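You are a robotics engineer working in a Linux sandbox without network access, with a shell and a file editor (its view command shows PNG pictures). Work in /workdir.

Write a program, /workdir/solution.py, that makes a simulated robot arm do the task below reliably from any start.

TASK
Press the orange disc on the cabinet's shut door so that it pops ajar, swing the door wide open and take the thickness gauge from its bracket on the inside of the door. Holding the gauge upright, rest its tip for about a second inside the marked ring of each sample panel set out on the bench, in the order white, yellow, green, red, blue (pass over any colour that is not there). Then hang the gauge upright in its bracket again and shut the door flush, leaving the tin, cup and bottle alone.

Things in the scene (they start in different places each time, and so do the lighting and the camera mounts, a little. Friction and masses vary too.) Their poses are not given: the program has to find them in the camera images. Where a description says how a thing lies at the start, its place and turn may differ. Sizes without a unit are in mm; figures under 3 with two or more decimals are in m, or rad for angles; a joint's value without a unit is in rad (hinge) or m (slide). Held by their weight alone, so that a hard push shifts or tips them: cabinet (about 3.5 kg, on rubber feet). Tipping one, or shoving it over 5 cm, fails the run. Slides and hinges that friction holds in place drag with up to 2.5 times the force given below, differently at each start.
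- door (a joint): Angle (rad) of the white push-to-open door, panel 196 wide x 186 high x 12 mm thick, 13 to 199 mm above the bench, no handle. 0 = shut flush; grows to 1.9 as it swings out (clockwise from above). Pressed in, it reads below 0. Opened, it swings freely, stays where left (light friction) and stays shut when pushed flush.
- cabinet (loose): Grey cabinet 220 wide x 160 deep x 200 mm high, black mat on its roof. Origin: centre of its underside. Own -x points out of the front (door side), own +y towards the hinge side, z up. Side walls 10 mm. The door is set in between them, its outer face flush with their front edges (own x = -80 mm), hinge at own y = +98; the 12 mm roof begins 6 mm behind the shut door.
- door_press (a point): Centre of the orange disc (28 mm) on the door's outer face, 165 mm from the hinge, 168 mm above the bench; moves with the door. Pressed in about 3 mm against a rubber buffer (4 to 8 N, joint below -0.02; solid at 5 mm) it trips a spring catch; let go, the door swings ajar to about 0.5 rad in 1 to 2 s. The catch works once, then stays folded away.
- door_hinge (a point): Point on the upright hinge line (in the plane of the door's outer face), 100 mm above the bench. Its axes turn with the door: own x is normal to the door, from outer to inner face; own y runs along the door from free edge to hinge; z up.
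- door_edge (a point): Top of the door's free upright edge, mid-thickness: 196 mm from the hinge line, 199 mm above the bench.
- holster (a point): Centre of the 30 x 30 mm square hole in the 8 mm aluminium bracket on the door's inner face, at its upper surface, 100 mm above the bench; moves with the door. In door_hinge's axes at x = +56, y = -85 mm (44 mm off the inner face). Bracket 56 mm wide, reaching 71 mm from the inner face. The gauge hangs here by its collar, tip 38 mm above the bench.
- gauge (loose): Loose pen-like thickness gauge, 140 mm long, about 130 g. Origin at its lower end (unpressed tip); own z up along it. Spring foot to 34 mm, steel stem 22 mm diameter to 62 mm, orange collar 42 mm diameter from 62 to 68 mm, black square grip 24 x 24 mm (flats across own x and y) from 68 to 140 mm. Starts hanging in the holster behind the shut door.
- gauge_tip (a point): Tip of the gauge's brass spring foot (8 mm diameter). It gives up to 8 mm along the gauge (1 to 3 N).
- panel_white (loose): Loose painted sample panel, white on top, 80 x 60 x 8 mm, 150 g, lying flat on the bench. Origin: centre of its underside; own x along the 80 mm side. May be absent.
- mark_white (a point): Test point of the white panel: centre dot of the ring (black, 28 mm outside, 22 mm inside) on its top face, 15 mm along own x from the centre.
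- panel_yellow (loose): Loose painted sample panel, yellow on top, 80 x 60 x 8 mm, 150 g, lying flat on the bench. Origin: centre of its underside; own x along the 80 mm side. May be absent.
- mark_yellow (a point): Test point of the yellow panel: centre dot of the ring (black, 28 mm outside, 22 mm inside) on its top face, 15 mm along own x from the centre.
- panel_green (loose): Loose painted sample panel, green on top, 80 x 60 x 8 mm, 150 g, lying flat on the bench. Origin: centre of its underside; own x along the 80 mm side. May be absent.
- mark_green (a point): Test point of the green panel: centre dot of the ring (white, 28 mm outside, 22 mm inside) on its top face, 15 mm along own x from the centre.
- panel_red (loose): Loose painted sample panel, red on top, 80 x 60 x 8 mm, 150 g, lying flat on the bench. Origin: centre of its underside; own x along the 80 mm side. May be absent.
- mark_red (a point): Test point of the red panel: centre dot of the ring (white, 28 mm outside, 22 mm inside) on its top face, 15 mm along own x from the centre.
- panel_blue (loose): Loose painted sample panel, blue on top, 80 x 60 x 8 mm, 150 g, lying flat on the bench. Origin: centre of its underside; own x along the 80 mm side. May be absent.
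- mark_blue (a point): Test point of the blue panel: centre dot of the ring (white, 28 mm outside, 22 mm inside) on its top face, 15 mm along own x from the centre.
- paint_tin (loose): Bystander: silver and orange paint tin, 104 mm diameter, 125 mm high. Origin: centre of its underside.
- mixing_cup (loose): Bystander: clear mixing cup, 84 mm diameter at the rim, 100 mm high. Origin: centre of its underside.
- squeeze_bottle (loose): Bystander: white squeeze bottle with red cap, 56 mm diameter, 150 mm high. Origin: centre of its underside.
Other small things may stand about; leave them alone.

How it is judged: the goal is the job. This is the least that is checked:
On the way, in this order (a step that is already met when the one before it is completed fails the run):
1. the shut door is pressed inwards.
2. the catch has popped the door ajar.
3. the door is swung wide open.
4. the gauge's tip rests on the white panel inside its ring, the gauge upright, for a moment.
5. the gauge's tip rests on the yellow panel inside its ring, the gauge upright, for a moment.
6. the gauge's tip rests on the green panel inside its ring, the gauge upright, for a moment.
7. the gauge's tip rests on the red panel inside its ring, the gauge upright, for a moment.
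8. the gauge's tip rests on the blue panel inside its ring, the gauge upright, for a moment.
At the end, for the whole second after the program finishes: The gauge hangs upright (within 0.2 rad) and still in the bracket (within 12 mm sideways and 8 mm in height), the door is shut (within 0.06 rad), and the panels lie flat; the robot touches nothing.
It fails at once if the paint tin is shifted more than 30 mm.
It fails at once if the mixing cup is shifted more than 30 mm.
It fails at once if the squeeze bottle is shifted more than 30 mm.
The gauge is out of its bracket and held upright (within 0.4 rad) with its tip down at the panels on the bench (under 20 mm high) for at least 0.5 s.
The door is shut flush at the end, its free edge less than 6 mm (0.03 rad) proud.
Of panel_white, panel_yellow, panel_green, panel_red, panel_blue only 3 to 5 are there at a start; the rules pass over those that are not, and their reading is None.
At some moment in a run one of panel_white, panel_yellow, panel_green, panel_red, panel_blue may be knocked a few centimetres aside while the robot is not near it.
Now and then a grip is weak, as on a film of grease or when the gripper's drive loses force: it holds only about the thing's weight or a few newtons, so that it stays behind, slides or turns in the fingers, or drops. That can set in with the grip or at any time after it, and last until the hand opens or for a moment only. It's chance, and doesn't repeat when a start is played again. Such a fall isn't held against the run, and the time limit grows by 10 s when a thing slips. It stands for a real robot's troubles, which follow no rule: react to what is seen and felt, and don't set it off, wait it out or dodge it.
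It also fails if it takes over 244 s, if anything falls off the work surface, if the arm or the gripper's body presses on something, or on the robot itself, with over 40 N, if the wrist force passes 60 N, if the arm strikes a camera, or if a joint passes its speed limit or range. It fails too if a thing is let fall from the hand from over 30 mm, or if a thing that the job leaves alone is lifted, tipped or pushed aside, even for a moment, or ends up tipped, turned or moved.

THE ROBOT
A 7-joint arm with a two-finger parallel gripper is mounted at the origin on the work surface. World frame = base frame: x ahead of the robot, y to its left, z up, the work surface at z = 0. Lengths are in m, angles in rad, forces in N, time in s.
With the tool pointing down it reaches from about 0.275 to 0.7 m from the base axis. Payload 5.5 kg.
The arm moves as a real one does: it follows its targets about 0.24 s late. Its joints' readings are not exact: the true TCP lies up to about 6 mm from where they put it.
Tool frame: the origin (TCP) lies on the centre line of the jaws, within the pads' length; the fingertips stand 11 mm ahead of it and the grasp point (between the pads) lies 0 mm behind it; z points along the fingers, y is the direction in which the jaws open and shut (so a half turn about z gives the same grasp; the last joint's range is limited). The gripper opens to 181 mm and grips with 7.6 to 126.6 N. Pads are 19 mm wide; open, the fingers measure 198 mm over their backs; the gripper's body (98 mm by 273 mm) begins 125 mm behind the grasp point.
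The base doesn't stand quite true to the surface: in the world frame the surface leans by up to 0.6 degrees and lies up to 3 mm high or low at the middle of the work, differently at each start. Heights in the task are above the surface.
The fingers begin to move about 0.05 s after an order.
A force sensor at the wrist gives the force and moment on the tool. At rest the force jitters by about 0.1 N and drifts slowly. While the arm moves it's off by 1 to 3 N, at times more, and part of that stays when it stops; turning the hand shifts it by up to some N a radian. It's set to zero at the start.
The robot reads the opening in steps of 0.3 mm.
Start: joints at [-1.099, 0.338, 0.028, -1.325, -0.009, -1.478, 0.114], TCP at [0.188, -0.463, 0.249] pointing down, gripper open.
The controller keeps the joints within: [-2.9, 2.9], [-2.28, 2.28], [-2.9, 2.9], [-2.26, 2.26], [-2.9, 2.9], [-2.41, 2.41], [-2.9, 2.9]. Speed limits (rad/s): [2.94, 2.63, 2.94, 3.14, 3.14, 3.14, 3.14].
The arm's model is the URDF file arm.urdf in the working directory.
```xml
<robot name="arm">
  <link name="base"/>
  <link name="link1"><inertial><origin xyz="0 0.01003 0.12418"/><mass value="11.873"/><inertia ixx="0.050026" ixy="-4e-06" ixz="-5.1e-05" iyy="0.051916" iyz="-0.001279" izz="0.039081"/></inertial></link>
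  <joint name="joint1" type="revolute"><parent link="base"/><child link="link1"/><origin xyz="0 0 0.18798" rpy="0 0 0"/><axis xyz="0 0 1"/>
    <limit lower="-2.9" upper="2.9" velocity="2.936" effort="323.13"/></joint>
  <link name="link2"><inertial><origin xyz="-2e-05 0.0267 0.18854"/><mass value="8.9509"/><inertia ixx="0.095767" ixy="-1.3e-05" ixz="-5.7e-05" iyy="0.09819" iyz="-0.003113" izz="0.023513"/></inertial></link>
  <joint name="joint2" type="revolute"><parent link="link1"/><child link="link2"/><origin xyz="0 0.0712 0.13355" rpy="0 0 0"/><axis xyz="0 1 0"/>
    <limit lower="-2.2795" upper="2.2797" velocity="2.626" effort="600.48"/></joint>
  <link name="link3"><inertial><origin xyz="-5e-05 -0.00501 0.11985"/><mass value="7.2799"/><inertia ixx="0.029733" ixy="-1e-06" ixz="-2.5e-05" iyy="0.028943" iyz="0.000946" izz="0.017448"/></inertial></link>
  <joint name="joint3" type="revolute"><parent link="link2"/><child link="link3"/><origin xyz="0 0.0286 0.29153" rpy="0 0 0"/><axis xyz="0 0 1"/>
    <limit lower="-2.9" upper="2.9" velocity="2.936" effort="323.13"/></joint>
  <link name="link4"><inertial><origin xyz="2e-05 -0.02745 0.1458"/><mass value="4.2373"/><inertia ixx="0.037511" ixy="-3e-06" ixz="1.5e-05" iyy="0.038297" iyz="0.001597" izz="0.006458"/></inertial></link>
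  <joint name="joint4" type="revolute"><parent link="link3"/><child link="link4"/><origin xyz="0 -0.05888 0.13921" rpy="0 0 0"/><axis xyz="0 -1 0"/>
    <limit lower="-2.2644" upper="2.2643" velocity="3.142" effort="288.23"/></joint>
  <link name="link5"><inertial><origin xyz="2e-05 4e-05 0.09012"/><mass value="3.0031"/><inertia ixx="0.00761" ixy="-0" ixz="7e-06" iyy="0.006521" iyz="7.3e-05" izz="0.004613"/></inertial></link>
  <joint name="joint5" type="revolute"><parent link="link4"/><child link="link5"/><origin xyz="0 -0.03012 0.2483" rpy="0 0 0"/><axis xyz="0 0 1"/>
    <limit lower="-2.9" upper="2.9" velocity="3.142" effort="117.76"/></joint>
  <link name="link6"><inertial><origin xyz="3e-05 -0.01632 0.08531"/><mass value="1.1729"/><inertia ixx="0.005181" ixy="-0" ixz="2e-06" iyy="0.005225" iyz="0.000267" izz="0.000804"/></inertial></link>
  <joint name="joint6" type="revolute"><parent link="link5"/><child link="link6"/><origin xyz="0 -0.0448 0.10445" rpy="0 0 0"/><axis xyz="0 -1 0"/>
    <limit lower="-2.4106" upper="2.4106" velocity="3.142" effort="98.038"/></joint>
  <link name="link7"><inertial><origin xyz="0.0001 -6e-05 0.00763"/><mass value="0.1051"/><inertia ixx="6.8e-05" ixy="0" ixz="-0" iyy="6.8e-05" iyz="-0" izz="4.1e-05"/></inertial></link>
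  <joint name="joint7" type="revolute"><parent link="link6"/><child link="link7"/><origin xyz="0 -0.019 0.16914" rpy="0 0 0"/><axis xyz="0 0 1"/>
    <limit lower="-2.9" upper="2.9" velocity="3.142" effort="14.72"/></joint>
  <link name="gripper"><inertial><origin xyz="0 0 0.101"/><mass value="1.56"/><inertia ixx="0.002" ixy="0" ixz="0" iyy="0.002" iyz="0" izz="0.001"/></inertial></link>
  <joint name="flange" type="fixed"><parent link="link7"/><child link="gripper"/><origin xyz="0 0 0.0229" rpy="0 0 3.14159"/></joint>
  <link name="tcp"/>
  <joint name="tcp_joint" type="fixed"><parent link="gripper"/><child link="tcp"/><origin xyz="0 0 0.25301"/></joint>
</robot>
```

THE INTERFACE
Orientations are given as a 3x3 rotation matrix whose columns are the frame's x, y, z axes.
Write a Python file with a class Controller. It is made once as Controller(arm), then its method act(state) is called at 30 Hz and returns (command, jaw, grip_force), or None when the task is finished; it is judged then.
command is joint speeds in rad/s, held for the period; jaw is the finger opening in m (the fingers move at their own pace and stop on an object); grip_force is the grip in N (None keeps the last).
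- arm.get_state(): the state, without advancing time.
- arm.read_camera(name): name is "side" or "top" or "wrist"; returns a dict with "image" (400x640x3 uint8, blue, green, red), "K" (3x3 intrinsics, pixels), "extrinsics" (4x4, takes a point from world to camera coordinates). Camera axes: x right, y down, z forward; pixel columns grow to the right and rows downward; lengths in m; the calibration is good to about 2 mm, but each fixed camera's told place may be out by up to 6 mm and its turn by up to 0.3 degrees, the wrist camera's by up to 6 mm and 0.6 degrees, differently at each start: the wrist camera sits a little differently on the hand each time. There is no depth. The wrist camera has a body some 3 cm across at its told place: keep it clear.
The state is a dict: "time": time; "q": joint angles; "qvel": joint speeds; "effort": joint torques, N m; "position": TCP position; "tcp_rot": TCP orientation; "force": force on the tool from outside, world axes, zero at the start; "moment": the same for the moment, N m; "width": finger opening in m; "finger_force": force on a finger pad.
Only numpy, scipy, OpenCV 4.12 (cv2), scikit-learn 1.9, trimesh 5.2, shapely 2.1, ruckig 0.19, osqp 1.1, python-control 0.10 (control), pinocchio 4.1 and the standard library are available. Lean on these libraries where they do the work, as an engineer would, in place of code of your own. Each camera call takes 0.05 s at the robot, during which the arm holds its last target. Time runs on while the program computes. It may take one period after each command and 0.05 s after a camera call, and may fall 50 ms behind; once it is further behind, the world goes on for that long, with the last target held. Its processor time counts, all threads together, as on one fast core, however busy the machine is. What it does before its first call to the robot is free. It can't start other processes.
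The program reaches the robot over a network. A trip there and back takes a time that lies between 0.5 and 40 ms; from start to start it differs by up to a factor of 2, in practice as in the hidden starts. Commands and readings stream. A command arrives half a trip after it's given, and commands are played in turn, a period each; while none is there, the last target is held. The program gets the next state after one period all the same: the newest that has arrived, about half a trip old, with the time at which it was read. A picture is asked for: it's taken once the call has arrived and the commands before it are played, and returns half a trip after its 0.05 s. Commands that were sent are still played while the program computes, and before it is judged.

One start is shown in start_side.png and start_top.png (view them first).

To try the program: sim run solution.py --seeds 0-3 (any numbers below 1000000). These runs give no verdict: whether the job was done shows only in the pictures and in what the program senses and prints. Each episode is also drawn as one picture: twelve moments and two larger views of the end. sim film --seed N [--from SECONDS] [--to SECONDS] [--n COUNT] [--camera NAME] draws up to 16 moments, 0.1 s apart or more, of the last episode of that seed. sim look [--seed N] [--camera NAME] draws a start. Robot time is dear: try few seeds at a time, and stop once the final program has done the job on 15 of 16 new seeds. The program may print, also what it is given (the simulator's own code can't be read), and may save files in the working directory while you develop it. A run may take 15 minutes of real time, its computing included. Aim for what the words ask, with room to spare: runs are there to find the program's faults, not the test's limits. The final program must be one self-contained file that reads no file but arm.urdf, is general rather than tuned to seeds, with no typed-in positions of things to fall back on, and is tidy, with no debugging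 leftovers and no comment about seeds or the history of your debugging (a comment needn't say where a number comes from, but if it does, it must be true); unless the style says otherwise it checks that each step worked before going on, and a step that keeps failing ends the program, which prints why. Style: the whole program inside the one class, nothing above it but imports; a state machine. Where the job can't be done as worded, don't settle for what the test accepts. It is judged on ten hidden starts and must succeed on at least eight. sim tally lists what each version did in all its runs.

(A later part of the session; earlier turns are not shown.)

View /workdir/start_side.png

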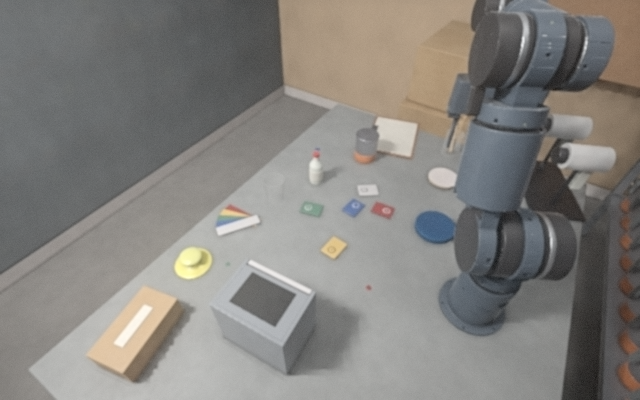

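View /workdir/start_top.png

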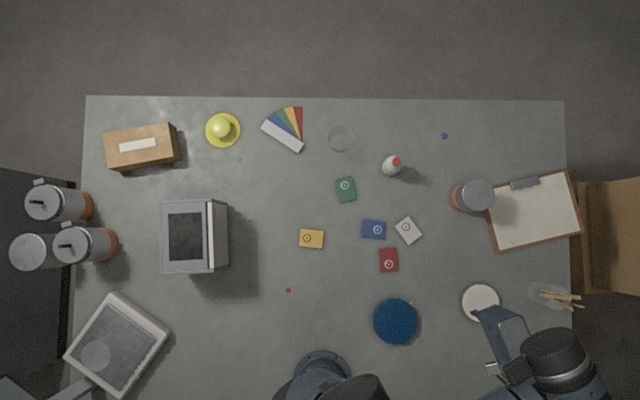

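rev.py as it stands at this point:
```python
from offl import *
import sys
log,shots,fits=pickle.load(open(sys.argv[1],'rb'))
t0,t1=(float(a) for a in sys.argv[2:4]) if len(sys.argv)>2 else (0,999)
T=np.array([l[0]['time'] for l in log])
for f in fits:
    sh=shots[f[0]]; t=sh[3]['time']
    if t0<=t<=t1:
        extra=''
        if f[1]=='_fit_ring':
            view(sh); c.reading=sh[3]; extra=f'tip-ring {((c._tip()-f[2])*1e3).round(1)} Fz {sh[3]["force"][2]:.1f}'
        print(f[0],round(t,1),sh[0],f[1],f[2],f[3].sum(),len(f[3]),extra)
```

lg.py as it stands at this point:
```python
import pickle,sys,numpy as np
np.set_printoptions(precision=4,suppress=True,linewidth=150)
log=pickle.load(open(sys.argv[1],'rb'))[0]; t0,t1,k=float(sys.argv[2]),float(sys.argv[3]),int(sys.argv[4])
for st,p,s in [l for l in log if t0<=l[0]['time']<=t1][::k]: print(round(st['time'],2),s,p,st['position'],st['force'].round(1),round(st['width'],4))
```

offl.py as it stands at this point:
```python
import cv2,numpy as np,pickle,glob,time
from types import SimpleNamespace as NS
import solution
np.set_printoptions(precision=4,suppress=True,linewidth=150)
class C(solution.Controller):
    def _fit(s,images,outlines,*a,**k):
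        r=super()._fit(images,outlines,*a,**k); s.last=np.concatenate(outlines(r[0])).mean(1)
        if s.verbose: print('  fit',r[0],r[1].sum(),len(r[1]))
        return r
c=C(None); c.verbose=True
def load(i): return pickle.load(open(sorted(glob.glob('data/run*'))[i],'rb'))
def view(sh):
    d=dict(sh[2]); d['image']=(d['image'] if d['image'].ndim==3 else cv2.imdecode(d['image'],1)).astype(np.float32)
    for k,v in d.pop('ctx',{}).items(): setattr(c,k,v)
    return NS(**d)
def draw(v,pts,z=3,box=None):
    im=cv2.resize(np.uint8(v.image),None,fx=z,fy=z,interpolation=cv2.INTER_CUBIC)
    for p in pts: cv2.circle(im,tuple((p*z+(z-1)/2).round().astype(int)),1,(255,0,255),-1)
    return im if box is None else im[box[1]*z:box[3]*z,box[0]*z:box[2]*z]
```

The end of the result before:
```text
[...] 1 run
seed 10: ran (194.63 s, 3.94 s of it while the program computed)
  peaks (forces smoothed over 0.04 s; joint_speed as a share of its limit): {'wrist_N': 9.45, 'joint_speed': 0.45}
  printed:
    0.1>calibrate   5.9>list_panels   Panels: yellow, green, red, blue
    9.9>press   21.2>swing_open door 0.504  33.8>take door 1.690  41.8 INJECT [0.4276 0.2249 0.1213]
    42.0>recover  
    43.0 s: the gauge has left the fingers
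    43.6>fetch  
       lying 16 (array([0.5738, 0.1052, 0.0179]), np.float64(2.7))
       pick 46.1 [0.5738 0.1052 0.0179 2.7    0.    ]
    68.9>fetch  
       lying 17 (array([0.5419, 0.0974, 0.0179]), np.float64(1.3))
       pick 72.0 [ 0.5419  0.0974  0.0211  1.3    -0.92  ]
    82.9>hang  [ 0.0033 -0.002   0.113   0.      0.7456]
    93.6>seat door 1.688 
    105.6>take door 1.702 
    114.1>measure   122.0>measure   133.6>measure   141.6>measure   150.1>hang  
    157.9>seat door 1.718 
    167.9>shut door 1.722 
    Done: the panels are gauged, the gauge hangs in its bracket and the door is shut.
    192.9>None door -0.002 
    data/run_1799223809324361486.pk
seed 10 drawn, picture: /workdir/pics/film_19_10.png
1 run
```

```bash
cd /workdir; f=data/run_1799223294986675997.pk; python rev.py $f 85 100; python lg.py $f 89 96 8;python rev.py $f 164 178 | grep ring; python -c "
from offl import *
for s in pickle.load(open('$f','rb'))[1]:
    if 89<s[3]['time']<96.1: print(round(s[3]['time'],1),s[2]['ctx'].get('hold'),s[3]['finger_force'])"
```

View /workdir/pics/film_19_10.png

```text
63 85.4 seat _fit_door [ 0.5336  0.2911 -0.0012  1.7559] 51 82 
63 85.4 seat _fit_door [ 0.5336  0.2912 -0.0016  1.7574  1.6935] 178 275 
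63 85.4 seat _see_hanging_gauge [0.5123 0.1129 0.0365 0.0639] 35 36 
64 89.1 take _fit_hold [ 0.0005 -0.0002  0.1017 -0.      0.3014] 27 43 
65 89.7 take _fit_hold [-0.0005  0.      0.1009 -0.      0.2827] 34 43 
66 90.6 take _fit_hold [-0.0005 -0.      0.1009 -0.      0.2827] 30 43 
66 90.6 take _fit_hold [ 0.0004 -0.0003  0.1015 -0.      0.3031] 29 43 
67 91.2 take _fit_hold [-0.0001 -0.      0.1015 -0.      0.2846] 31 43 
68 91.7 take _fit_hold [0.0014 0.     0.1037 0.     0.2902] 31 43 
69 92.1 take _fit_hold [-0.      0.0002  0.1016 -0.      0.2838] 32 43 
70 92.9 take _fit_hold [ 0.0016  0.0002  0.1038 -0.      0.3025] 33 43 
71 93.4 take _fit_hold [ 0.0028  0.0001  0.1057 -0.      0.3026] 39 43 
72 93.9 take _fit_hold [-0.0007  0.0001  0.0998 -0.      0.2978] 40 43 
73 94.4 take _fit_hold [-0.0004 -0.      0.1001 -0.      0.2995] 42 43 
74 95.2 measure _fit_hold [-0.0007 -0.0004  0.1027 -0.      0.2925] 28 43 
75 96.0 recover _fit_hold [ 0.0013 -0.0004  0.1058  0.      0.3036] 43 43 
75 96.0 recover _fit_hold [-0.0009 -0.0003  0.1026  0.      0.2916] 43 43 
75 96.0 recover _fit_hold [-0.0004 -0.0003  0.1033  0.      0.294 ] 43 43 
75 96.0 recover _fit_hold [ 0.0001 -0.0004  0.1041  0.      0.2967] 43 43 
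76 96.9 hang _fit_hold [-0.0004 -0.0004  0.1034  0.      0.2938] 43 43 
77 97.6 hang _fit_hold [-0.0004 -0.0004  0.1034  0.      0.294 ] 43 43 
78 98.0 hang _fit_hold [-0.0009 -0.0003  0.1025  0.      0.2924] 42 43 
79 98.5 hang _fit_hold [-0.0011 -0.0002  0.1023  0.      0.2929] 41 43 
80 99.0 hang _fit_hold [ 0.0014 -0.0001  0.107   0.      0.2904] 33 43 
81 99.9 hang _fit_hold [-0.0002 -0.0001  0.1038  0.      0.2954] 33 43 
81 99.9 hang _fit_door [ 0.5339  0.2914 -0.0004  1.7548] 42 82 
81 99.9 hang _fit_door [ 0.5337  0.2917 -0.0009  1.7556  1.6967] 149 275 
89.03 take [0.5123 0.1139 0.1385 0.0639 0.3   ] [0.5125 0.1144 0.1389] [ 4.4 -0.2 -1.4] 0.0237
89.45 take [0.5123 0.1139 0.1418 0.0639 0.3   ] [0.5125 0.1142 0.1387] [4.5 1.1 6.9] 0.0237
89.8 take [0.5123 0.1139 0.1495 0.0639 0.3   ] [0.5099 0.1134 0.14  ] [ 3.8  0.1 -2.7] 0.0237
90.07 take [0.5123 0.1139 0.1505 0.0639 0.3   ] [0.5115 0.1136 0.1459] [ 3.6  0.4 -2.1] 0.0237
90.33 take [0.5123 0.1139 0.1505 0.0639 0.3   ] [0.5125 0.1138 0.15  ] [ 3.7 -0.1 -2.1] 0.0237
90.6 take [0.5123 0.1139 0.1505 0.0639 0.3   ] [0.5125 0.1138 0.1506] [ 3.8  0.2 -2.2] 0.0237
91.03 take [0.5123 0.1139 0.1581 0.0639 0.3   ] [0.5126 0.1138 0.151 ] [ 3.9  0.  -2.4] 0.0237
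91.38 take [0.5123 0.1139 0.1741 0.0639 0.3   ] [0.5131 0.1132 0.1617] [ 4.6  0.2 -2.1] 0.0237
91.65 take [0.5123 0.1139 0.1901 0.0639 0.3   ] [0.5128 0.1127 0.1736] [ 4.6 -0.3 -1.8] 0.0237
91.99 take [0.5123 0.1139 0.2061 0.0639 0.3   ] [0.5126 0.1128 0.1903] [ 3.5  0.  -2.8] 0.0237
92.34 take [0.5123 0.1139 0.2175 0.0639 0.3   ] [0.5131 0.1129 0.2089] [ 3.7  0.3 -1.1] 0.0237
92.61 take [0.5125 0.1137 0.2179 0.0671 0.3   ] [0.5128 0.1136 0.2168] [ 4.4  0.1 -1.5] 0.0237
92.88 take [0.5191 0.1096 0.2179 0.1386 0.3002] [0.513  0.114  0.2194] [ 3.5 -0.3 -2.5] 0.0237
93.22 take [0.5361 0.099  0.2179 0.3235 0.3007] [0.5199 0.1096 0.2189] [ 3.5  0.3 -2.3] 0.0237
93.58 take [0.563  0.0823 0.2179 0.6165 0.3014] [0.5415 0.0967 0.2183] [ 5.1 -0.  -2.8] 0.0237
93.84 take [0.5917 0.0644 0.2179 0.9299 0.3023] [0.5617 0.0836 0.2184] [ 5.3  1.3 -0.8] 0.0237
94.19 take [0.6117 0.0519 0.2179 1.1476 0.3028] [0.5902 0.0652 0.2185] [ 4.3  1.4 -2.7] 0.0237
94.53 take [0.6212 0.046  0.2179 1.2515 0.3031] [0.6127 0.0522 0.2163] [ 5.6  4.6 -2.6] 0.0237
94.8 measure [0.6224 0.0453 0.2179 1.2639 0.3031] [0.6203 0.0475 0.2167] [ 5.3  3.6 -2.7] 0.0237
95.07 measure [0.6186 0.0378 0.2146 1.2639 0.3031] [0.6223 0.0458 0.2184] [ 5.1  3.3 -2. ] 0.0237
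95.42 recover [0.6143 0.0292 0.2109 1.2639 0.3031] [0.6161 0.0353 0.2133] [ 4.6  3.1 -1.9] 0.0237
95.68 recover [0.6143 0.0292 0.2109 1.2639 0.3031] [0.615  0.0297 0.2122] [ 4.7  3.7 -2.3] 0.0237
95.95 recover [0.6143 0.0292 0.2109 1.2639 0.3031] [0.6147 0.0288 0.2112] [ 4.8  3.6 -2. ] 0.0237
156 169.3 measure _fit_ring [ 0.6058 -0.2337  0.0077] 72 72 tip-ring [ -5.8 -68.4  30.1] Fz -2.1
161 171.9 measure _fit_ring [ 0.6059 -0.2337  0.0075] 60 72 tip-ring [ 0.4  0.  30.4] Fz -2.4
162 176.0 measure _fit_ring [ 0.6061 -0.2337  0.0076] 42 72 tip-ring [ 0.3 -0.4 -3.5] Fz -0.3
89.1 None 39.949278831481934
89.7 [ 0.0005 -0.0002  0.1017 -0.      0.3014] 39.94025945663452
90.6 [ 0.0005 -0.0002  0.1017 -0.      0.3014] 39.9481076002121
91.2 [ 0.0004 -0.0003  0.1015 -0.      0.3031] 39.94829714298248
91.7 [ 0.0004 -0.0003  0.1015 -0.      0.3031] 39.948644042015076
92.1 [ 0.0004 -0.0003  0.1015 -0.      0.3031] 39.947935938835144
92.9 [ 0.0004 -0.0003  0.1015 -0.      0.3031] 39.94800567626953
93.4 [ 0.0004 -0.0003  0.1015 -0.      0.3031] 39.94658589363098
93.9 [ 0.0004 -0.0003  0.1015 -0.      0.3031] 39.94320631027222
94.4 [ 0.0004 -0.0003  0.1015 -0.      0.3031] 39.946154952049255
95.2 [ 0.0004 -0.0003  0.1015 -0.      0.3031] 39.9996542930603
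96.0 [ 0.0004 -0.0003  0.1015 -0.      0.3031] 40.00022649765015
```

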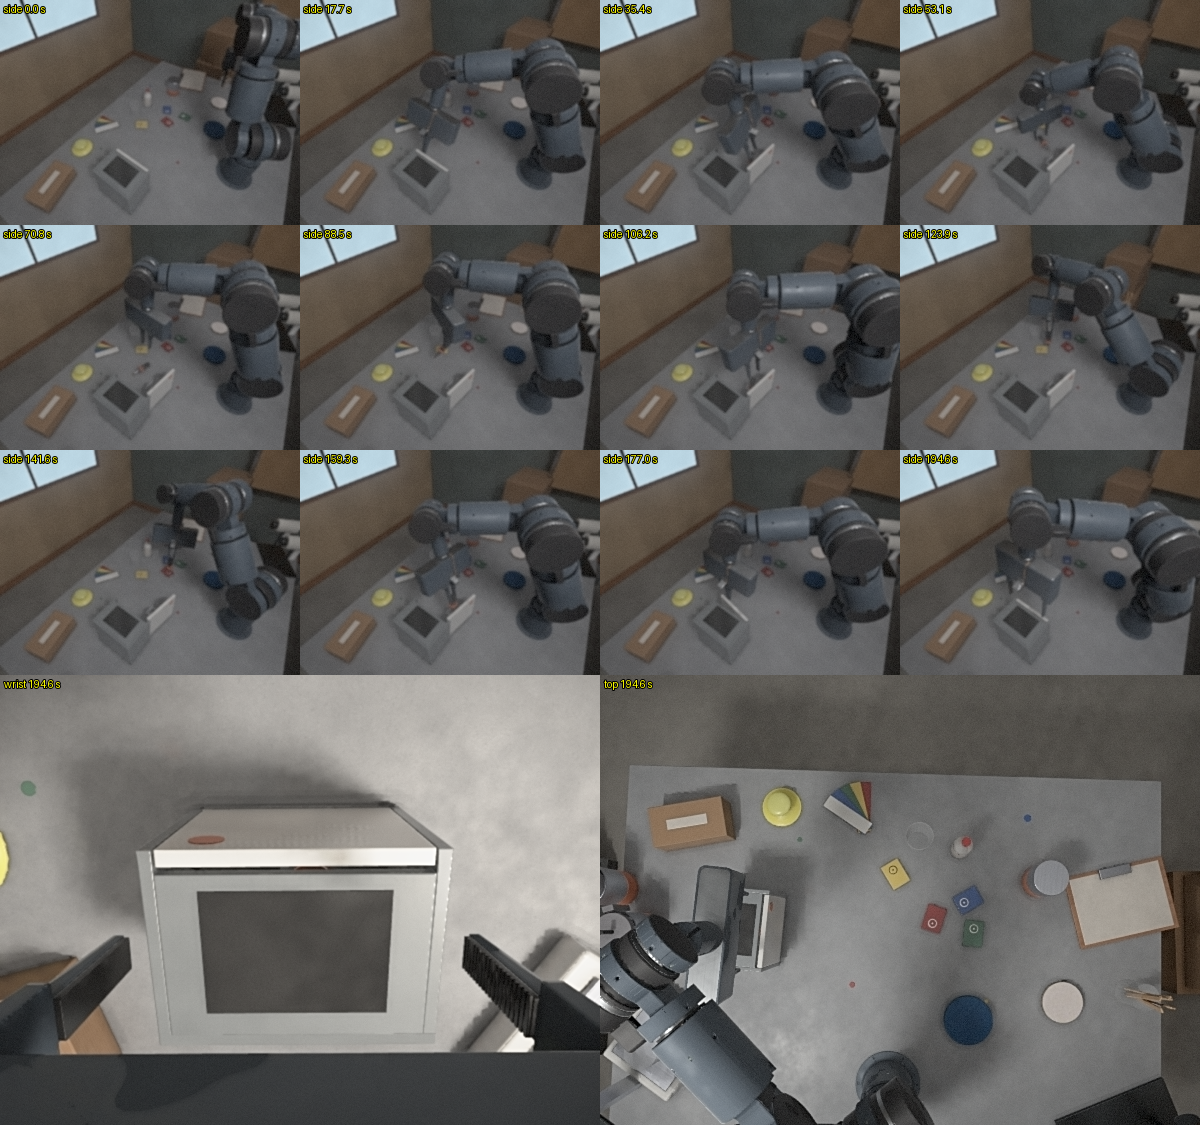

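```bash
cd /workdir; sed -n 1,620p solution.py
```

```bash
cd /workdir; sed -n '621,880p' solution.py; awk 'length>120{print FILENAME":"NR": "length}' solution.py | wc -l; wc -l solution.py
```

```bash
cd /workdir; sed -n '881,1300p' solution.py
```

```text
from collections import Counter, deque
from itertools import product
from types import SimpleNamespace

import cv2
import numpy as np
import pinocchio as pin
from ruckig import InputParameter, Ruckig, Trajectory
from scipy import ndimage
from scipy.optimize import least_squares


class Controller:
    """Opens the cabinet, gauges the sample panels, hangs the gauge back and shuts the door.

    A state machine; each state is a generator that yields joint speeds and returns the next state:

        survey > calibrate > list_panels > press > swing_open > take > measure (each panel) > hang > seat > shut

    A slip leads to `recover`: the gauge is hung up and taken afresh, after `fetch` has picked it off the bench
    if it fell.

    A hand pose is (x, y, z, yaw, tilt): yaw is the heading of the hand's camera side, and a positive tilt
    leans the wrist that way. The hold is the hand pose in the frame of the gauge.
    """

    class Failed(Exception):
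        """A step did not work. Arguments: why, and the state to try again from if not the same one."""

    class Slipped(Exception):
        """The gauge moved in the fingers, or left them."""

    DT = 1 / 30
    UP = np.array([0.0, 0.0, 1.0])
    MAX_FAILURES = 4
    MAX_SLIPS = 12
    JOINT_RANGE = np.array([2.9, 2.28, 2.9, 2.26, 2.9, 2.41, 2.9]) - 0.08
    JOINT_SPEED = 1.8
    SHOULDER_HEIGHT, WRIST_TO_TCP = 0.3215, 0.445
    SPAN = (0.385, 0.768)  # from shoulder to wrist, with the elbow neither at its stop nor straight

    FULL_OPEN = 0.18
    FINGERTIP = 0.011
    FINGER_THICKNESS = 0.0085
    PAD_HALF = 0.0095
    GRIP_FORCE = 40.0

    FIELD = ((0.45, 0.0), (0.45, 0.8))  # middle and half size of the area within the arm's reach

    ROOF = 0.2
    MAT_HALF = (0.05, 0.07)
    HINGE = (-0.08, 0.098, 0.0)
    DOOR_WIDTH, DOOR_THICKNESS, DOOR_BOTTOM, DOOR_TOP = 0.196, 0.012, 0.013, 0.199
    DISC = (0.0, -0.165, 0.168)
    HOLSTER = (0.056, -0.085, 0.1)
    WIDE_OPEN = 1.7
    CLEAR_HEIGHT = 0.24

    COLLAR_LOW, COLLAR_HIGH, COLLAR_RADIUS = 0.062, 0.068, 0.021
    GAUGE_LENGTH, GRIP_HALF = 0.14, 0.012
    BAND = (0.0812, 0.0852)  # heights of the orange band round the grip, as seen in the wrist pictures
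    HOLD = np.array([0.0, 0.0, 0.102, 0.0, 0.3])  # leaning, so that the wrist camera sees the tip
    CARRY_HEIGHT = 0.03  # of the tip, between the panels
    LIFT_HEIGHT = 0.118  # of the tip, over the bracket
    GRIP_TO_STEM = 0.072  # between the two places where a lying gauge is picked up
    PICK_TILT = -0.92  # of the hand, over a lying gauge

    BOTTLE, TIN, CUP = (0.028, 0.15), (0.052, 0.125), (0.042, 0.1)  # radius and height
    CLUTTER_HEIGHT = 0.14  # taken for things of unknown height
    HIT = 100.0  # cost of a point of the hand in a bystander; one over clutter costs 1
    APPROACH = np.array([0.0, 0.0, 0.165, 0.0, 0.0])  # a pick comes straight down from this much higher

    ORDER = ("white", "yellow", "green", "red", "blue")
    HUES = {"yellow": (-4, 1, 3), "green": (0, 1, -1), "red": (-1, -1, 2), "blue": (1, 0, -1)}  # blue, green, red
    PANEL_TOP, PANEL_HALF, MARK_OFFSET = 0.008, (0.04, 0.03), 0.015
    RING_INNER, RING_OUTER = 0.011, 0.014

    def __init__(self, arm):
        cv2.setNumThreads(1)
        self.arm = arm
        self.model = pin.buildModelFromUrdf("arm.urdf")
        self.data = self.model.createData()
        self.tcp_id = self.model.getFrameId("tcp")
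        self.reading = None
        self.forces = deque(maxlen=4)
        self.q = None
        self.pose = None
        self.jaw = self.FULL_OPEN
        self.correction = np.eye(4)
        self.mount = None
        self.cabinet = None
        self.lean = None
        self.door = 0.0
        self.bench = 0.0
        self.clutter = None
        self.bystanders = []
        self.open_hand, self.shut_hand = self._hand_points(0.05), self._hand_points(0.028)
        self.overview = None
        self.sightings = []
        self.panels = {}
        self.todo = []
        self.holster_view = None
        self.hold = None
        self.held_edges = self._held_edges()
        self.last_seen = None
        self.slips = 0
        self.hold_is_rough = False
        self.interrupted = None
        self.failures = Counter()
        self._enter("survey")

    # ------------------------------------------------------------------ state machine

    def act(self, state):
        self.reading = state
        self.forces.append(np.array(state["force"]))
        if self.q is None:
            self.q = np.array(state["q"])
            self.pose = self._pose_of(self._forward(self.q))
        while self.state is not None:
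            try:
                speeds = next(self.steps)
            except StopIteration as finished:
                self._enter(finished.value)
            except self.Failed as failure:
                self._retry(*failure.args)
            except self.Slipped:
                self.interrupted = self.state
                self._enter("recover")
            else:
                self.q = self.q + speeds * self.DT
                return speeds, self.jaw, self.GRIP_FORCE
        return None

    def _enter(self, state):
        self.state = state
        if state is not None:
            self.steps = getattr(self, state)()

    def _retry(self, reason, resume=None):
        self.failures[self.state] += 1
        if self.failures[self.state] < self.MAX_FAILURES:
            print(f"{self.reading['time']:.1f} s, {self.state}: {reason}; trying again")
            self._enter(resume or self.state)
        else:
            print(f"Giving up, '{self.state}' keeps failing: {reason}")
            self._enter(None)

    # ------------------------------------------------------------------ states

    def survey(self):
        """Find the cabinet and the panels from above."""
        yield from self._wait(0.1)
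        self.overview = self._look("top", frames=3)
        self.cabinet = self._find_cabinet(self.overview, *self.FIELD, np.arange(0, 2 * np.pi, 0.08))
        self.sightings = self._sight_panels(self.overview)
        if not self._best_sightings(self.sightings):
            raise self.Failed("no panel seen")
        return "calibrate"

    def calibrate(self):
        """Find how the wrist camera sits on the hand, from the finger pads at several openings."""
        x, y = np.mean([mark[:2] for mark in self._best_sightings(self.sightings).values()], axis=0)
        over_panels = np.array([x, y, 0.27, np.arctan2(y, x), 0.0])
        views = []
        for opening, pose in ((0.08, self.pose), (0.13, over_panels), (self.FULL_OPEN, over_panels)):
            self.jaw = opening
            yield from self._fly(pose)
            yield from self._settle()
            views.append(self._look("wrist"))
        self._fit_mount(views)
        return "list_panels"

    def list_panels(self):
        """Settle which panels there are, with a closer look, and go to the cabinet."""
        self.sightings += self._sight_panels(self._look("wrist", frames=2))
        self.panels = self._best_sightings(self.sightings)
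        self.todo = [colour for colour in self.ORDER if colour in self.panels]
        if len(self.todo) < 3:
            raise self.Failed(f"only {len(self.todo)} panels seen")
        print("Panels:", ", ".join(self.todo))
        self.bystanders = self._find_bystanders(self.overview)
        self.clutter = self._map_clutter(self.overview)
        self._choose_lean()
        yield from self._view_cabinet(first=True)
        return "press"

    def press(self):
        """Press the disc and see the door pop ajar."""
        if self.failures["press"]:
            yield from self._view_cabinet()
        if self.door < 0.1:
            extra = self.failures["press"]
            yield from self._push_disc(depth=0.0046 + 0.0005 * extra, force=10.0 + extra)
            yield from self._move(self._disc_pose(0.1) + [0, 0, 0.07, 0, 0])
            yield from self._view_cabinet()
        if self.door < 0.25:
            raise self.Failed(f"the door is only {self.door:.2f} rad ajar")
        return "swing_open"

    def swing_open(self):
        """Reach behind the door and push it wide open."""
        if self.failures["swing_open"]:
            yield from self._view_cabinet()
        start = max(self.door - 0.16, self.door / 2)
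        yield from self._swing(start, self.WIDE_OPEN, self.DOOR_THICKNESS + 0.011)
        self.door = self.WIDE_OPEN
        yield from self._view_holster()
        if self.door < self.WIDE_OPEN - 0.15:
            raise self.Failed(f"the door opened only to {self.door:.2f} rad")
        self._map_door()
        return "take"

    def take(self):
        """Grip the hanging gauge and lift it out of the bracket."""
        if self.holster_view is None:
            yield from self._view_holster()
        gauge, self.holster_view = self._see_hanging_gauge(self.holster_view), None
        if gauge is None:
            self.last_seen = self._porch()
            return "fetch"
        tip, yaw = gauge[:3], gauge[3]
        self.jaw = 0.052
        yield from self._move(self._holding(tip + 0.065 * self.UP, yaw, self.HOLD))
        yield from self._move(self._holding(tip, yaw, self.HOLD), speed=0.06, limit=6.0)
        yield from self._grip(self.HOLD)
        yield from self._shift(0.012 * self.UP, speed=0.03)
        yield from self._settle()
        view = self._look("wrist", frames=2)
        self._check_hold(view)
        self.hold, _ = self._fit_hold(view, self.hold, (2, 1.5), slide=0.0005, turn=0.003)
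        yield from self._lift_tip(self.LIFT_HEIGHT, speed=0.06)
        porch = self._porch()
        yield from self._move(self._holding(porch, self._choose_yaw([porch], yaw)), speed=0.2)
        return "measure"

    def measure(self):
        """Rest the tip in the ring of the next panel."""
        colour = self.todo[0]
        mark = yield from self._hover(colour)
        yield from self._place_tip(mark + 0.014 * self.UP)
        rest = self._force()[2]
        load = lambda: self._force()[2] - rest
        down = lambda: load() > (1.4 if self._tip()[2] < mark[2] + 0.003 else 3.5)
        yield from self._shift(-0.026 * self.UP, speed=0.008, until=down, watch=False)
        yield from self._wait(0.4)
        view = self._look("wrist")
        self._check_hold(view)
        centre = self._fit_ring(view, mark, 0.0005, share=0.3)
        if load() < 0.9 or abs(self._tip()[2] - mark[2] + 0.004) > 0.007:
            raise self.Failed(f"the tip does not rest on the {colour} panel")
        if centre is not None and np.linalg.norm((centre - self._tip())[:2]) > 0.005:
            raise self.Failed(f"the tip is off the centre of the {colour} ring")
        yield from self._wait(0.9)
        self._check_hold()
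        self.todo.pop(0)
        self.failures["measure"] = 0
        return "measure" if self.todo else "hang"

    def hang(self):
        """Bring the gauge upright over the bracket, and look whether the door still stands as it did."""
        self.bench = self.cabinet[2]
        seat, porch = self._seat(), self._porch()
        above, facing = np.r_[seat[:2], porch[2]], self.cabinet[3] - self.door
        if not -0.1 < self.hold[4] < 0.5 or abs(self.pose[4] - self.hold[4]) > 0.6:
            yield from self._rise()
            inward = self.pose[:2] * min(1.0, 0.55 / np.hypot(*self.pose[:2]))
            yield from self._move(np.r_[inward, self.pose[2:4], 0.0])
            yield from self._move(self._unwrap(np.r_[porch[:2], self.CLEAR_HEIGHT, facing - 0.8, 0.0]))
        else:
            if np.linalg.norm((self._tip() - seat)[:2]) > 0.16:
                yield from self._carry(porch, self._choose_yaw([porch], facing))
            yield from self._lift_tip(self.LIFT_HEIGHT)
        yield from self._move(self._holding(above, self._choose_yaw([above, seat], facing, np.arange(-1.9, 0.5, 0.1))), speed=0.2)
        yield from self._settle()
        view = self._look("wrist", frames=2)
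        self._check_hold(view)
        self._fit_door(view, near=self.door)
        return "seat"

    def seat(self):
        """Lower the gauge until its collar rests on the bracket, let go and see that it hangs."""
        if self.hold is not None:
            seat, doubt = self._seat(), 0.016 if self.hold_is_rough else 0.003
            if self._tip()[2] - seat[2] > self.COLLAR_LOW:
                yield from self._place_tip(np.r_[seat[:2], self._tip()[2]])
            rest = self._force()[2]
            for gap, speed, force in ((doubt + 0.006, 0.025, 3.0), (-doubt - 0.004, 0.005, 2.0)):
                drop = self._tip(self.pose)[2] - seat[2] - gap
                if drop > 0 and (yield from self._shift(-drop * self.UP, speed=speed, watch=gap > 0,
                                                        until=lambda: self._force()[2] - rest > force)):
                    break
            if self._tip()[2] - seat[2] > doubt + 0.006:
                yield from self._shift(0.012 * self.UP, limit=np.inf, watch=False)
                raise self.Failed("the gauge does not go into the bracket", "hang")
            self._release()
            yield from self._settle()
        yield from self._view_holster()
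        if self.todo or self._see_hanging_gauge(self.holster_view) is None:
            return "take"
        return "shut"

    def shut(self):
        """Swing the door to, push it flush and see that it is."""
        if self.failures["shut"]:
            yield from self._view_cabinet()
        if self.door > 0.12:
            yield from self._swing(self.door + 0.16, 0.06, -0.011)
            self.door = 0.08
        yield from self._push_disc(depth=0.0012, force=4.0)
        yield from self._move(self._disc_pose(0.04) + [0, 0, 0.03, 0, 0])
        yield from self._view_cabinet()
        if abs(self.door) > 0.015:
            raise self.Failed(f"the door stands {self.door:.3f} rad open")
        print("Done: the panels are gauged, the gauge hangs in its bracket and the door is shut.")
        return None

    def recover(self):
        """Find out what became of a gauge that slipped. If it is still held, it is hung up and gripped afresh."""
        self.slips += 1
        if self.slips > self.MAX_SLIPS:
            print("Giving up, the gauge keeps slipping")
            return None
        yield from self._settle()
        self.last_seen = self._tip()
        at_bracket = np.linalg.norm((self.last_seen - self._seat())[:2]) < 0.03
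        if not self._gripping():
            print(f"{self.reading['time']:.1f} s: the gauge has left the fingers")
            self._release()
            yield from self._settle()
            return "take" if at_bracket else "fetch"
        view = self._look("wrist", frames=2)
        hold = self._find_hold(view)
        if hold is None:
            yield from self._shift(0.012 * self.UP, speed=0.05, watch=False)
            raise self.Failed("the gauge was not made out between the fingers")
        if self._has_moved(view, hold):
            print(f"{self.reading['time']:.1f} s: the gauge has slipped in the fingers")
< truncated lines 339-353 >
...ook("wrist", frames=2))
            if self.hold is None:
                yield from self._lower_to_bench(slantwise)
                self._release()
                raise self.Failed("the gauge was not made out between the fingers")
            self.hold_is_rough = True
            self.failures["fetch"] = 0
            return "hang"
        options = list(product((0.0, self.GRIP_TO_STEM), (0.0, -0.3, 0.3), (0.0, np.pi),
                               (0.0, -0.12, 0.12, -0.25, 0.25, -0.5, 0.5, -0.8, 0.8)))
        picks = [self._over_bench(grip + along * self._direction(heading), heading + skew + flip, tilt)
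                 for along, skew, flip, tilt in options]
        choice = self._best_pick(picks, [30 * along + 5 * abs(skew) + 2 * abs(tilt) for along, skew, _, tilt in options])
        if choice is None:
            raise self.Failed("the gauge lies where the hand cannot get at it")
        pick, (along, _, flip, _) = picks[choice], options[choice]
        place = self._find_room(pick, along, flip)
        yield from self._pick_off_bench(pick)
        yield from self._fly(np.r_[place[:2], self.CLEAR_HEIGHT, place[3], 0.0])
        yield from self._go_down_to(place)
        self._release()
        yield from self._settle()
        self.last_seen = place[:3]
        self.failures["fetch"] += 1
        return "fetch"

    # ------------------------------------------------------------------ gauge moves

    def _seat(self):
        """Where the tip is when the gauge hangs in the bracket."""
        return self._apply(self._door_frame(self.cabinet, self.door), self.HOLSTER) - self.COLLAR_LOW * self.UP

    def _porch(self):
        """A place for the tip well clear of the door and the cabinet, on the way to and from the bracket."""
        return self._apply(self._door_frame(self.cabinet, self.door), (0.16, -0.16, self.LIFT_HEIGHT))

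    def _holding(self, tip, yaw, hold=None):
        """The hand pose that holds the gauge upright with its tip at `tip`."""
        hold = self.hold if hold is None else hold
        return self._at(self._frame(tip, yaw), hold[:3], 0.0, hold[4])

    def _tip(self, pose=None):
        """Where the held gauge's tip is, or would be with the hand at `pose`."""
        tool = self._forward(np.array(self.reading["q"])) if pose is None else self._tool_frame(pose)
        return (tool @ np.linalg.inv(self._tool_frame(self.hold)))[:3, 3]

    def _gripping(self):
        return 0.018 < self.reading["width"] < 2 * self.GRIP_HALF + 0.004

    def _close(self):
        yield from self._settle()
        self.jaw = 0.0
        yield from self._wait(0.3)
        yield from self._settle()
        if not self._gripping():
            width = self.reading["width"]
            self._release()
            yield from self._settle()
            raise self.Failed(f"the fingers closed to {width * 1000:.0f} mm, not squarely on the gauge")

    def _grip(self, hold):
        yield from self._close()
        self.hold_is_rough = False
        self.hold = self._find_hold(self._look("wrist", frames=2), hold)
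        if self.hold is None:
            self._release()
            yield from self._settle()
            raise self.Failed("the gauge was not made out between the fingers")

    def _release(self):
        self.jaw, self.hold = 0.046, None

    def _lift_tip(self, height, speed=0.12):
        """Raise the tip to at least `height` over the bench, and hold the gauge upright."""
        tip = self._tip(self.pose)
        rise = max(self.bench + height - tip[2], 0.0) * self.UP
        if rise[2] > 0.002:
            yield from self._shift(rise, speed=speed)
        if abs(self.pose[4] - self.hold[4]) > 0.02:
            yield from self._move(self._holding(tip + rise, self.pose[3]))

    def _place_tip(self, tip):
        """Bring the upright gauge's tip to rest at `tip`."""
        yield from self._move(self._holding(tip, self.pose[3]), speed=0.1, watch=False)
        yield from self._settle()

    def _carry(self, goal, yaw):
        """Carry the gauge low over the bench to above `goal`, round whatever stands in the way."""
        yield from self._lift_tip(self.CARRY_HEIGHT)
        first_yaw = self.pose[3]
        start = self.pose[:3] - self._holding(np.zeros(3), first_yaw)[:3]
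        end = np.r_[goal[:2], self.bench + self.CARRY_HEIGHT + self.PANEL_TOP]
        last_yaw = self._holding(end, yaw)[3]
        middle = np.r_[self._route(start[:2], end[:2]), end[2]]
        tip = lambda s: (1 - s) ** 2 * start + 2 * s * (1 - s) * middle + s ** 2 * end
        length = np.linalg.norm(middle - start) + np.linalg.norm(end - middle)
        yield from self._follow(lambda s: self._holding(tip(s), first_yaw + s * (last_yaw - first_yaw)),
                                length, abs(last_yaw - first_yaw), speed=0.18)

    def _hover(self, colour):
        """Bring the tip over a panel's ring and measure its centre; look about if the panel was knocked aside."""
        for _ in range(3):
            mark = np.r_[self.panels[colour][:2], self.bench + self.PANEL_TOP]
            yaw = self._choose_yaw([mark, mark + 0.04 * self.UP], self.pose[3])
            yield from self._carry(mark, yaw)
            for height in (None, 0.11):
                if height:
                    yield from self._lift_tip(height)
                yield from self._settle()
                view = self._look("wrist", frames=2)
                self._check_hold(view)
                found = self._recognise(colour, self._sight_panels(view, mark, (0.15, 0.15)))
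                centre = None if found is None else self._fit_ring(view, found[:3], 0.006, share=0.5)
                if centre is not None:
                    break
            else:
                yield from self._find_from_above(colour)
                continue
            self.panels[colour] = np.r_[centre, found[3]]
            if height is None and np.linalg.norm((centre - mark)[:2]) < 0.025:
                self.bench = centre[2] - self.PANEL_TOP
                return centre
        raise self.Failed(f"the {colour} panel's ring was not found")

    def _find_from_above(self, colour):
        """Take the arm out of the top camera's way and look for a panel there."""
        yield from self._carry(self._porch(), self._choose_yaw([self._porch()], self.pose[3]))
        yield from self._settle()
        found = self._recognise(colour, self._sight_panels(self._look("top", frames=3)))
        if found is not None:
            self.panels[colour] = found

    def _recognise(self, colour, sightings):
        """A panel's mark: the ring where it was (glare can change its hue), or else the best one of its colour."""
        for _, _, mark in sightings:
            if np.linalg.norm((mark - self.panels[colour])[:2]) < 0.02:
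                return mark
        return self._best_sightings(sightings).get(colour)

    def _search_bench(self):
        """Look for the fallen gauge round where it was last seen. Returns a point on its grip and its tip's heading."""
        yield from self._rise()
        self.jaw = self.FULL_OPEN
        radius, bearing = np.hypot(*self.last_seen[:2]), np.arctan2(self.last_seen[1], self.last_seen[0])
        spots = [self._unwrap(np.r_[self.last_seen[:2], self.CLEAR_HEIGHT, self.pose[3], 0.0])]
        for out, onward in ((-0.12, 0.0), (0.12, 0.0), (0.0, -0.45), (0.0, 0.45)):
            place = np.clip(radius + out, 0.33, 0.7) * self._direction(bearing + onward)
            spots.append(np.r_[place[:2], self.CLEAR_HEIGHT, bearing + onward, -0.25 if radius + out > 0.6 else 0.0])
        for spot in spots:
            yield from self._fly(spot)
            yield from self._settle()
            found = self._find_lying_gauge(self._look("wrist", frames=2))
            if found is not None:
                return found
        raise self.Failed("the fallen gauge was not found")

    def _go_down_to(self, pose):
        yield from self._fly(np.r_[pose[:2], self.CLEAR_HEIGHT, pose[3:]])
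        yield from self._move(pose + self.APPROACH)
        yield from self._lower_to_bench(pose)

    def _lower_to_bench(self, pose):
        """Come down to `pose`, or to just short of whatever the hand or the gauge touches first."""
        yield from self._move(pose + [0, 0, 0.011, 0, 0], speed=0.15, limit=8.0)
        yield from self._settle()
        rest = self._force()[2]
        if (yield from self._move(pose, speed=0.005, until=lambda: self._force()[2] - rest > 1.5)):
            yield from self._shift((self.reading["position"][2] + 0.002 - self.pose[2]) * self.UP, limit=30.0)

    def _over_bench(self, place, yaw, tilt):
        """Hand pose at `place` with the fingertips just clear of the bench."""
        height = self.bench + 0.005 + self.FINGERTIP * np.cos(tilt) + self.PAD_HALF * abs(np.sin(tilt))
        return self._unwrap(np.r_[place[:2], height, yaw, tilt])

    def _pick_off_bench(self, pose):
        self.jaw = 0.07
        yield from self._go_down_to(pose)
        yield from self._close()
        yield from self._shift(0.02 * self.UP, speed=0.05, limit=30.0)
        yield from self._settle()

    # ------------------------------------------------------------------ planning

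    def _clutter_at(self, points):
        cells = (np.reshape(points, (-1, points.shape[-1]))[:, :2] - self.clutter.corner) / self.clutter.step
        return ndimage.map_coordinates(self.clutter.cells, cells.T[::-1], order=1, cval=1.0).reshape(points.shape[:-1])

    def _route(self, start, end):
        """Control point of the least cluttered, then shortest, quadratic curve between two places."""
        bends = np.stack(np.meshgrid(*[np.linspace(-0.24, 0.24, 13)] * 2), axis=-1).reshape(-1, 1, 2)
        middles, s = (start + end) / 2 + bends, np.linspace(0, 1, 25)[:, None]
        curves = (1 - s) ** 2 * start + 2 * s * (1 - s) * middles + s ** 2 * end
        around = 0.03 * np.array([(0, 0), (1, 0), (-1, 0), (0, 1), (0, -1)])
        costs = self._clutter_at(curves[:, :, None] + around).mean(axis=(1, 2)) + 0.15 * np.linalg.norm(bends[:, 0], axis=1)
        radii = np.linalg.norm(curves, axis=2)
        costs += np.maximum(np.maximum(radii.max(axis=1) - radii[0, [0, -1]].max(), min(0.36, radii[0, [0, -1]].min()) - radii.min(axis=1)), 0) * 10
        return middles[costs.argmin(), 0]

    def _hand_points(self, finger_span):
        """Points on the underside of the fingers, the gripper's body, the lug behind it and the wrist."""
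        def slab(xs, half_width, zs):
            ys = np.linspace(-half_width, half_width, 2 + int(half_width / 0.009))
            return np.stack(np.meshgrid(xs, ys, zs), axis=-1).reshape(-1, 3)

        return np.concatenate([slab((-0.012, 0.012), finger_span, np.arange(0.0, -0.12, -0.025)),
                               slab((-0.033, -0.011, 0.011, 0.033), 0.137, np.arange(-0.125, -0.24, -0.025)),
                               slab([-0.052], 0.07, [-0.125]), slab([-0.07], 0.02, [-0.125]),
                               slab((-0.05, 0.05), 0.04, np.arange(-0.25, -0.38, -0.03))])

    def _crowding(self, pose):
        """Cost of the hand's points that are over clutter or in a bystander; infinite if in the cabinet or door."""
        hand = self._apply(self._tool_frame(pose), self.open_hand if self.hold is None else self.shut_hand)
        heights = hand[:, 2] - self.bench

        def meets(frame, low, high):
            points = self._apply(np.linalg.inv(frame), hand)
            return np.any((points[:, :2] > low).all(axis=1) & (points[:, :2] < high).all(axis=1) & (points[:, 2] < self.ROOF + 0.008))

        if meets(self._cabinet_frame(self.cabinet), (-0.095, -0.125), (0.095, 0.125)):
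            return np.inf
        if meets(self._door_frame(self.cabinet, self.door), (-0.015, -0.21), (0.02, 0.0)):
            return np.inf
        hits = sum(np.sum((np.linalg.norm(hand[:, :2] - place, axis=1) < radius + 0.014) & (heights < height + 0.01))
                   for place, radius, height in self.bystanders)
        return self.HIT * hits + np.sum(self._clutter_at(hand) * np.clip((self.CLUTTER_HEIGHT - heights) / 0.02, 0, 1))

    def _choose_yaw(self, tips, wanted, turns=np.arange(-3.0, 3.1, 0.3)):
        """A yaw near `wanted` at which the gauge can be held upright at all of `tips`, with most room at the first."""
        options = [[self._holding(tip, wanted + turn) for tip in tips] for turn in turns]
        crowding = np.array([[self._crowding(pose) for pose in poses] for poses in options])
        costs = np.where(np.isfinite(crowding).all(axis=1), crowding[:, 0] + 2 * np.abs(turns), np.inf)
        for index in np.argsort(costs):
            if np.isfinite(costs[index]) and self._reachable(*options[index]):
                return options[index][0][3]
        raise self.Failed("the gauge cannot be held upright there")

    def _best_pick(self, poses, penalties, most=HIT):
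        """Index of the least crowded of the poses that the hand can come down to, or None."""
        costs = np.add([self._crowding(pose) for pose in poses], penalties)
        for index in np.argsort(costs):
            pose = poses[index]
            high = self._within_span(np.r_[pose[:2], self.CLEAR_HEIGHT, pose[3:]])
            if costs[index] < most and self._reachable(high, pose + self.APPROACH, pose):
                return index
        return None

    def _slantwise_pick(self, grip, heading, most):
        pose = self._over_bench(grip, heading, self.PICK_TILT)
        return None if self._best_pick([pose], [0.0], most) is None else pose

    def _find_room(self, pick, along, flip):
        """Where to put the hand to lay the gauge on bare bench, so that it can be picked up slantwise."""
        options = []
        for radius in (0.4, 0.45, 0.5, 0.55):
            for bearing in np.arange(-0.9, 0.9, 0.12):
                grip = radius * self._direction(bearing) + pick[2] * self.UP
                for new in bearing + np.arange(-2.4, 2.5, 0.4):
                    body = self._apply(self._frame(grip, new), [(x, y, 0) for x in (-0.04, 0, 0.05, 0.11) for y in (-0.03, 0.03)])
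                    near = min(np.linalg.norm((body - mark[:3])[:, :2], axis=1).min() for mark in self.panels.values())
                    cost = self._clutter_at(body).mean() + 5 * max(0.08 - near, 0) + 0.1 * np.linalg.norm(grip - pick[:3])
                    options.append((cost, grip, new))
        for _, grip, new in sorted(options, key=lambda option: option[0]):
            place = self._over_bench(grip + along * self._direction(new), new + flip, pick[4])
            slack = ((1.0, 0.0), (1.04, -0.15), (1.04, 0.15), (0.96, -0.15), (0.96, 0.15))
            if all(self._slantwise_pick(grip * scale, new + turn, most=1.0) is not None for scale, turn in slack):
                if self._best_pick([place], [0.0], most=1.0) is not None:
                    return place
        raise self.Failed("there is no room to lay the gauge down")
```

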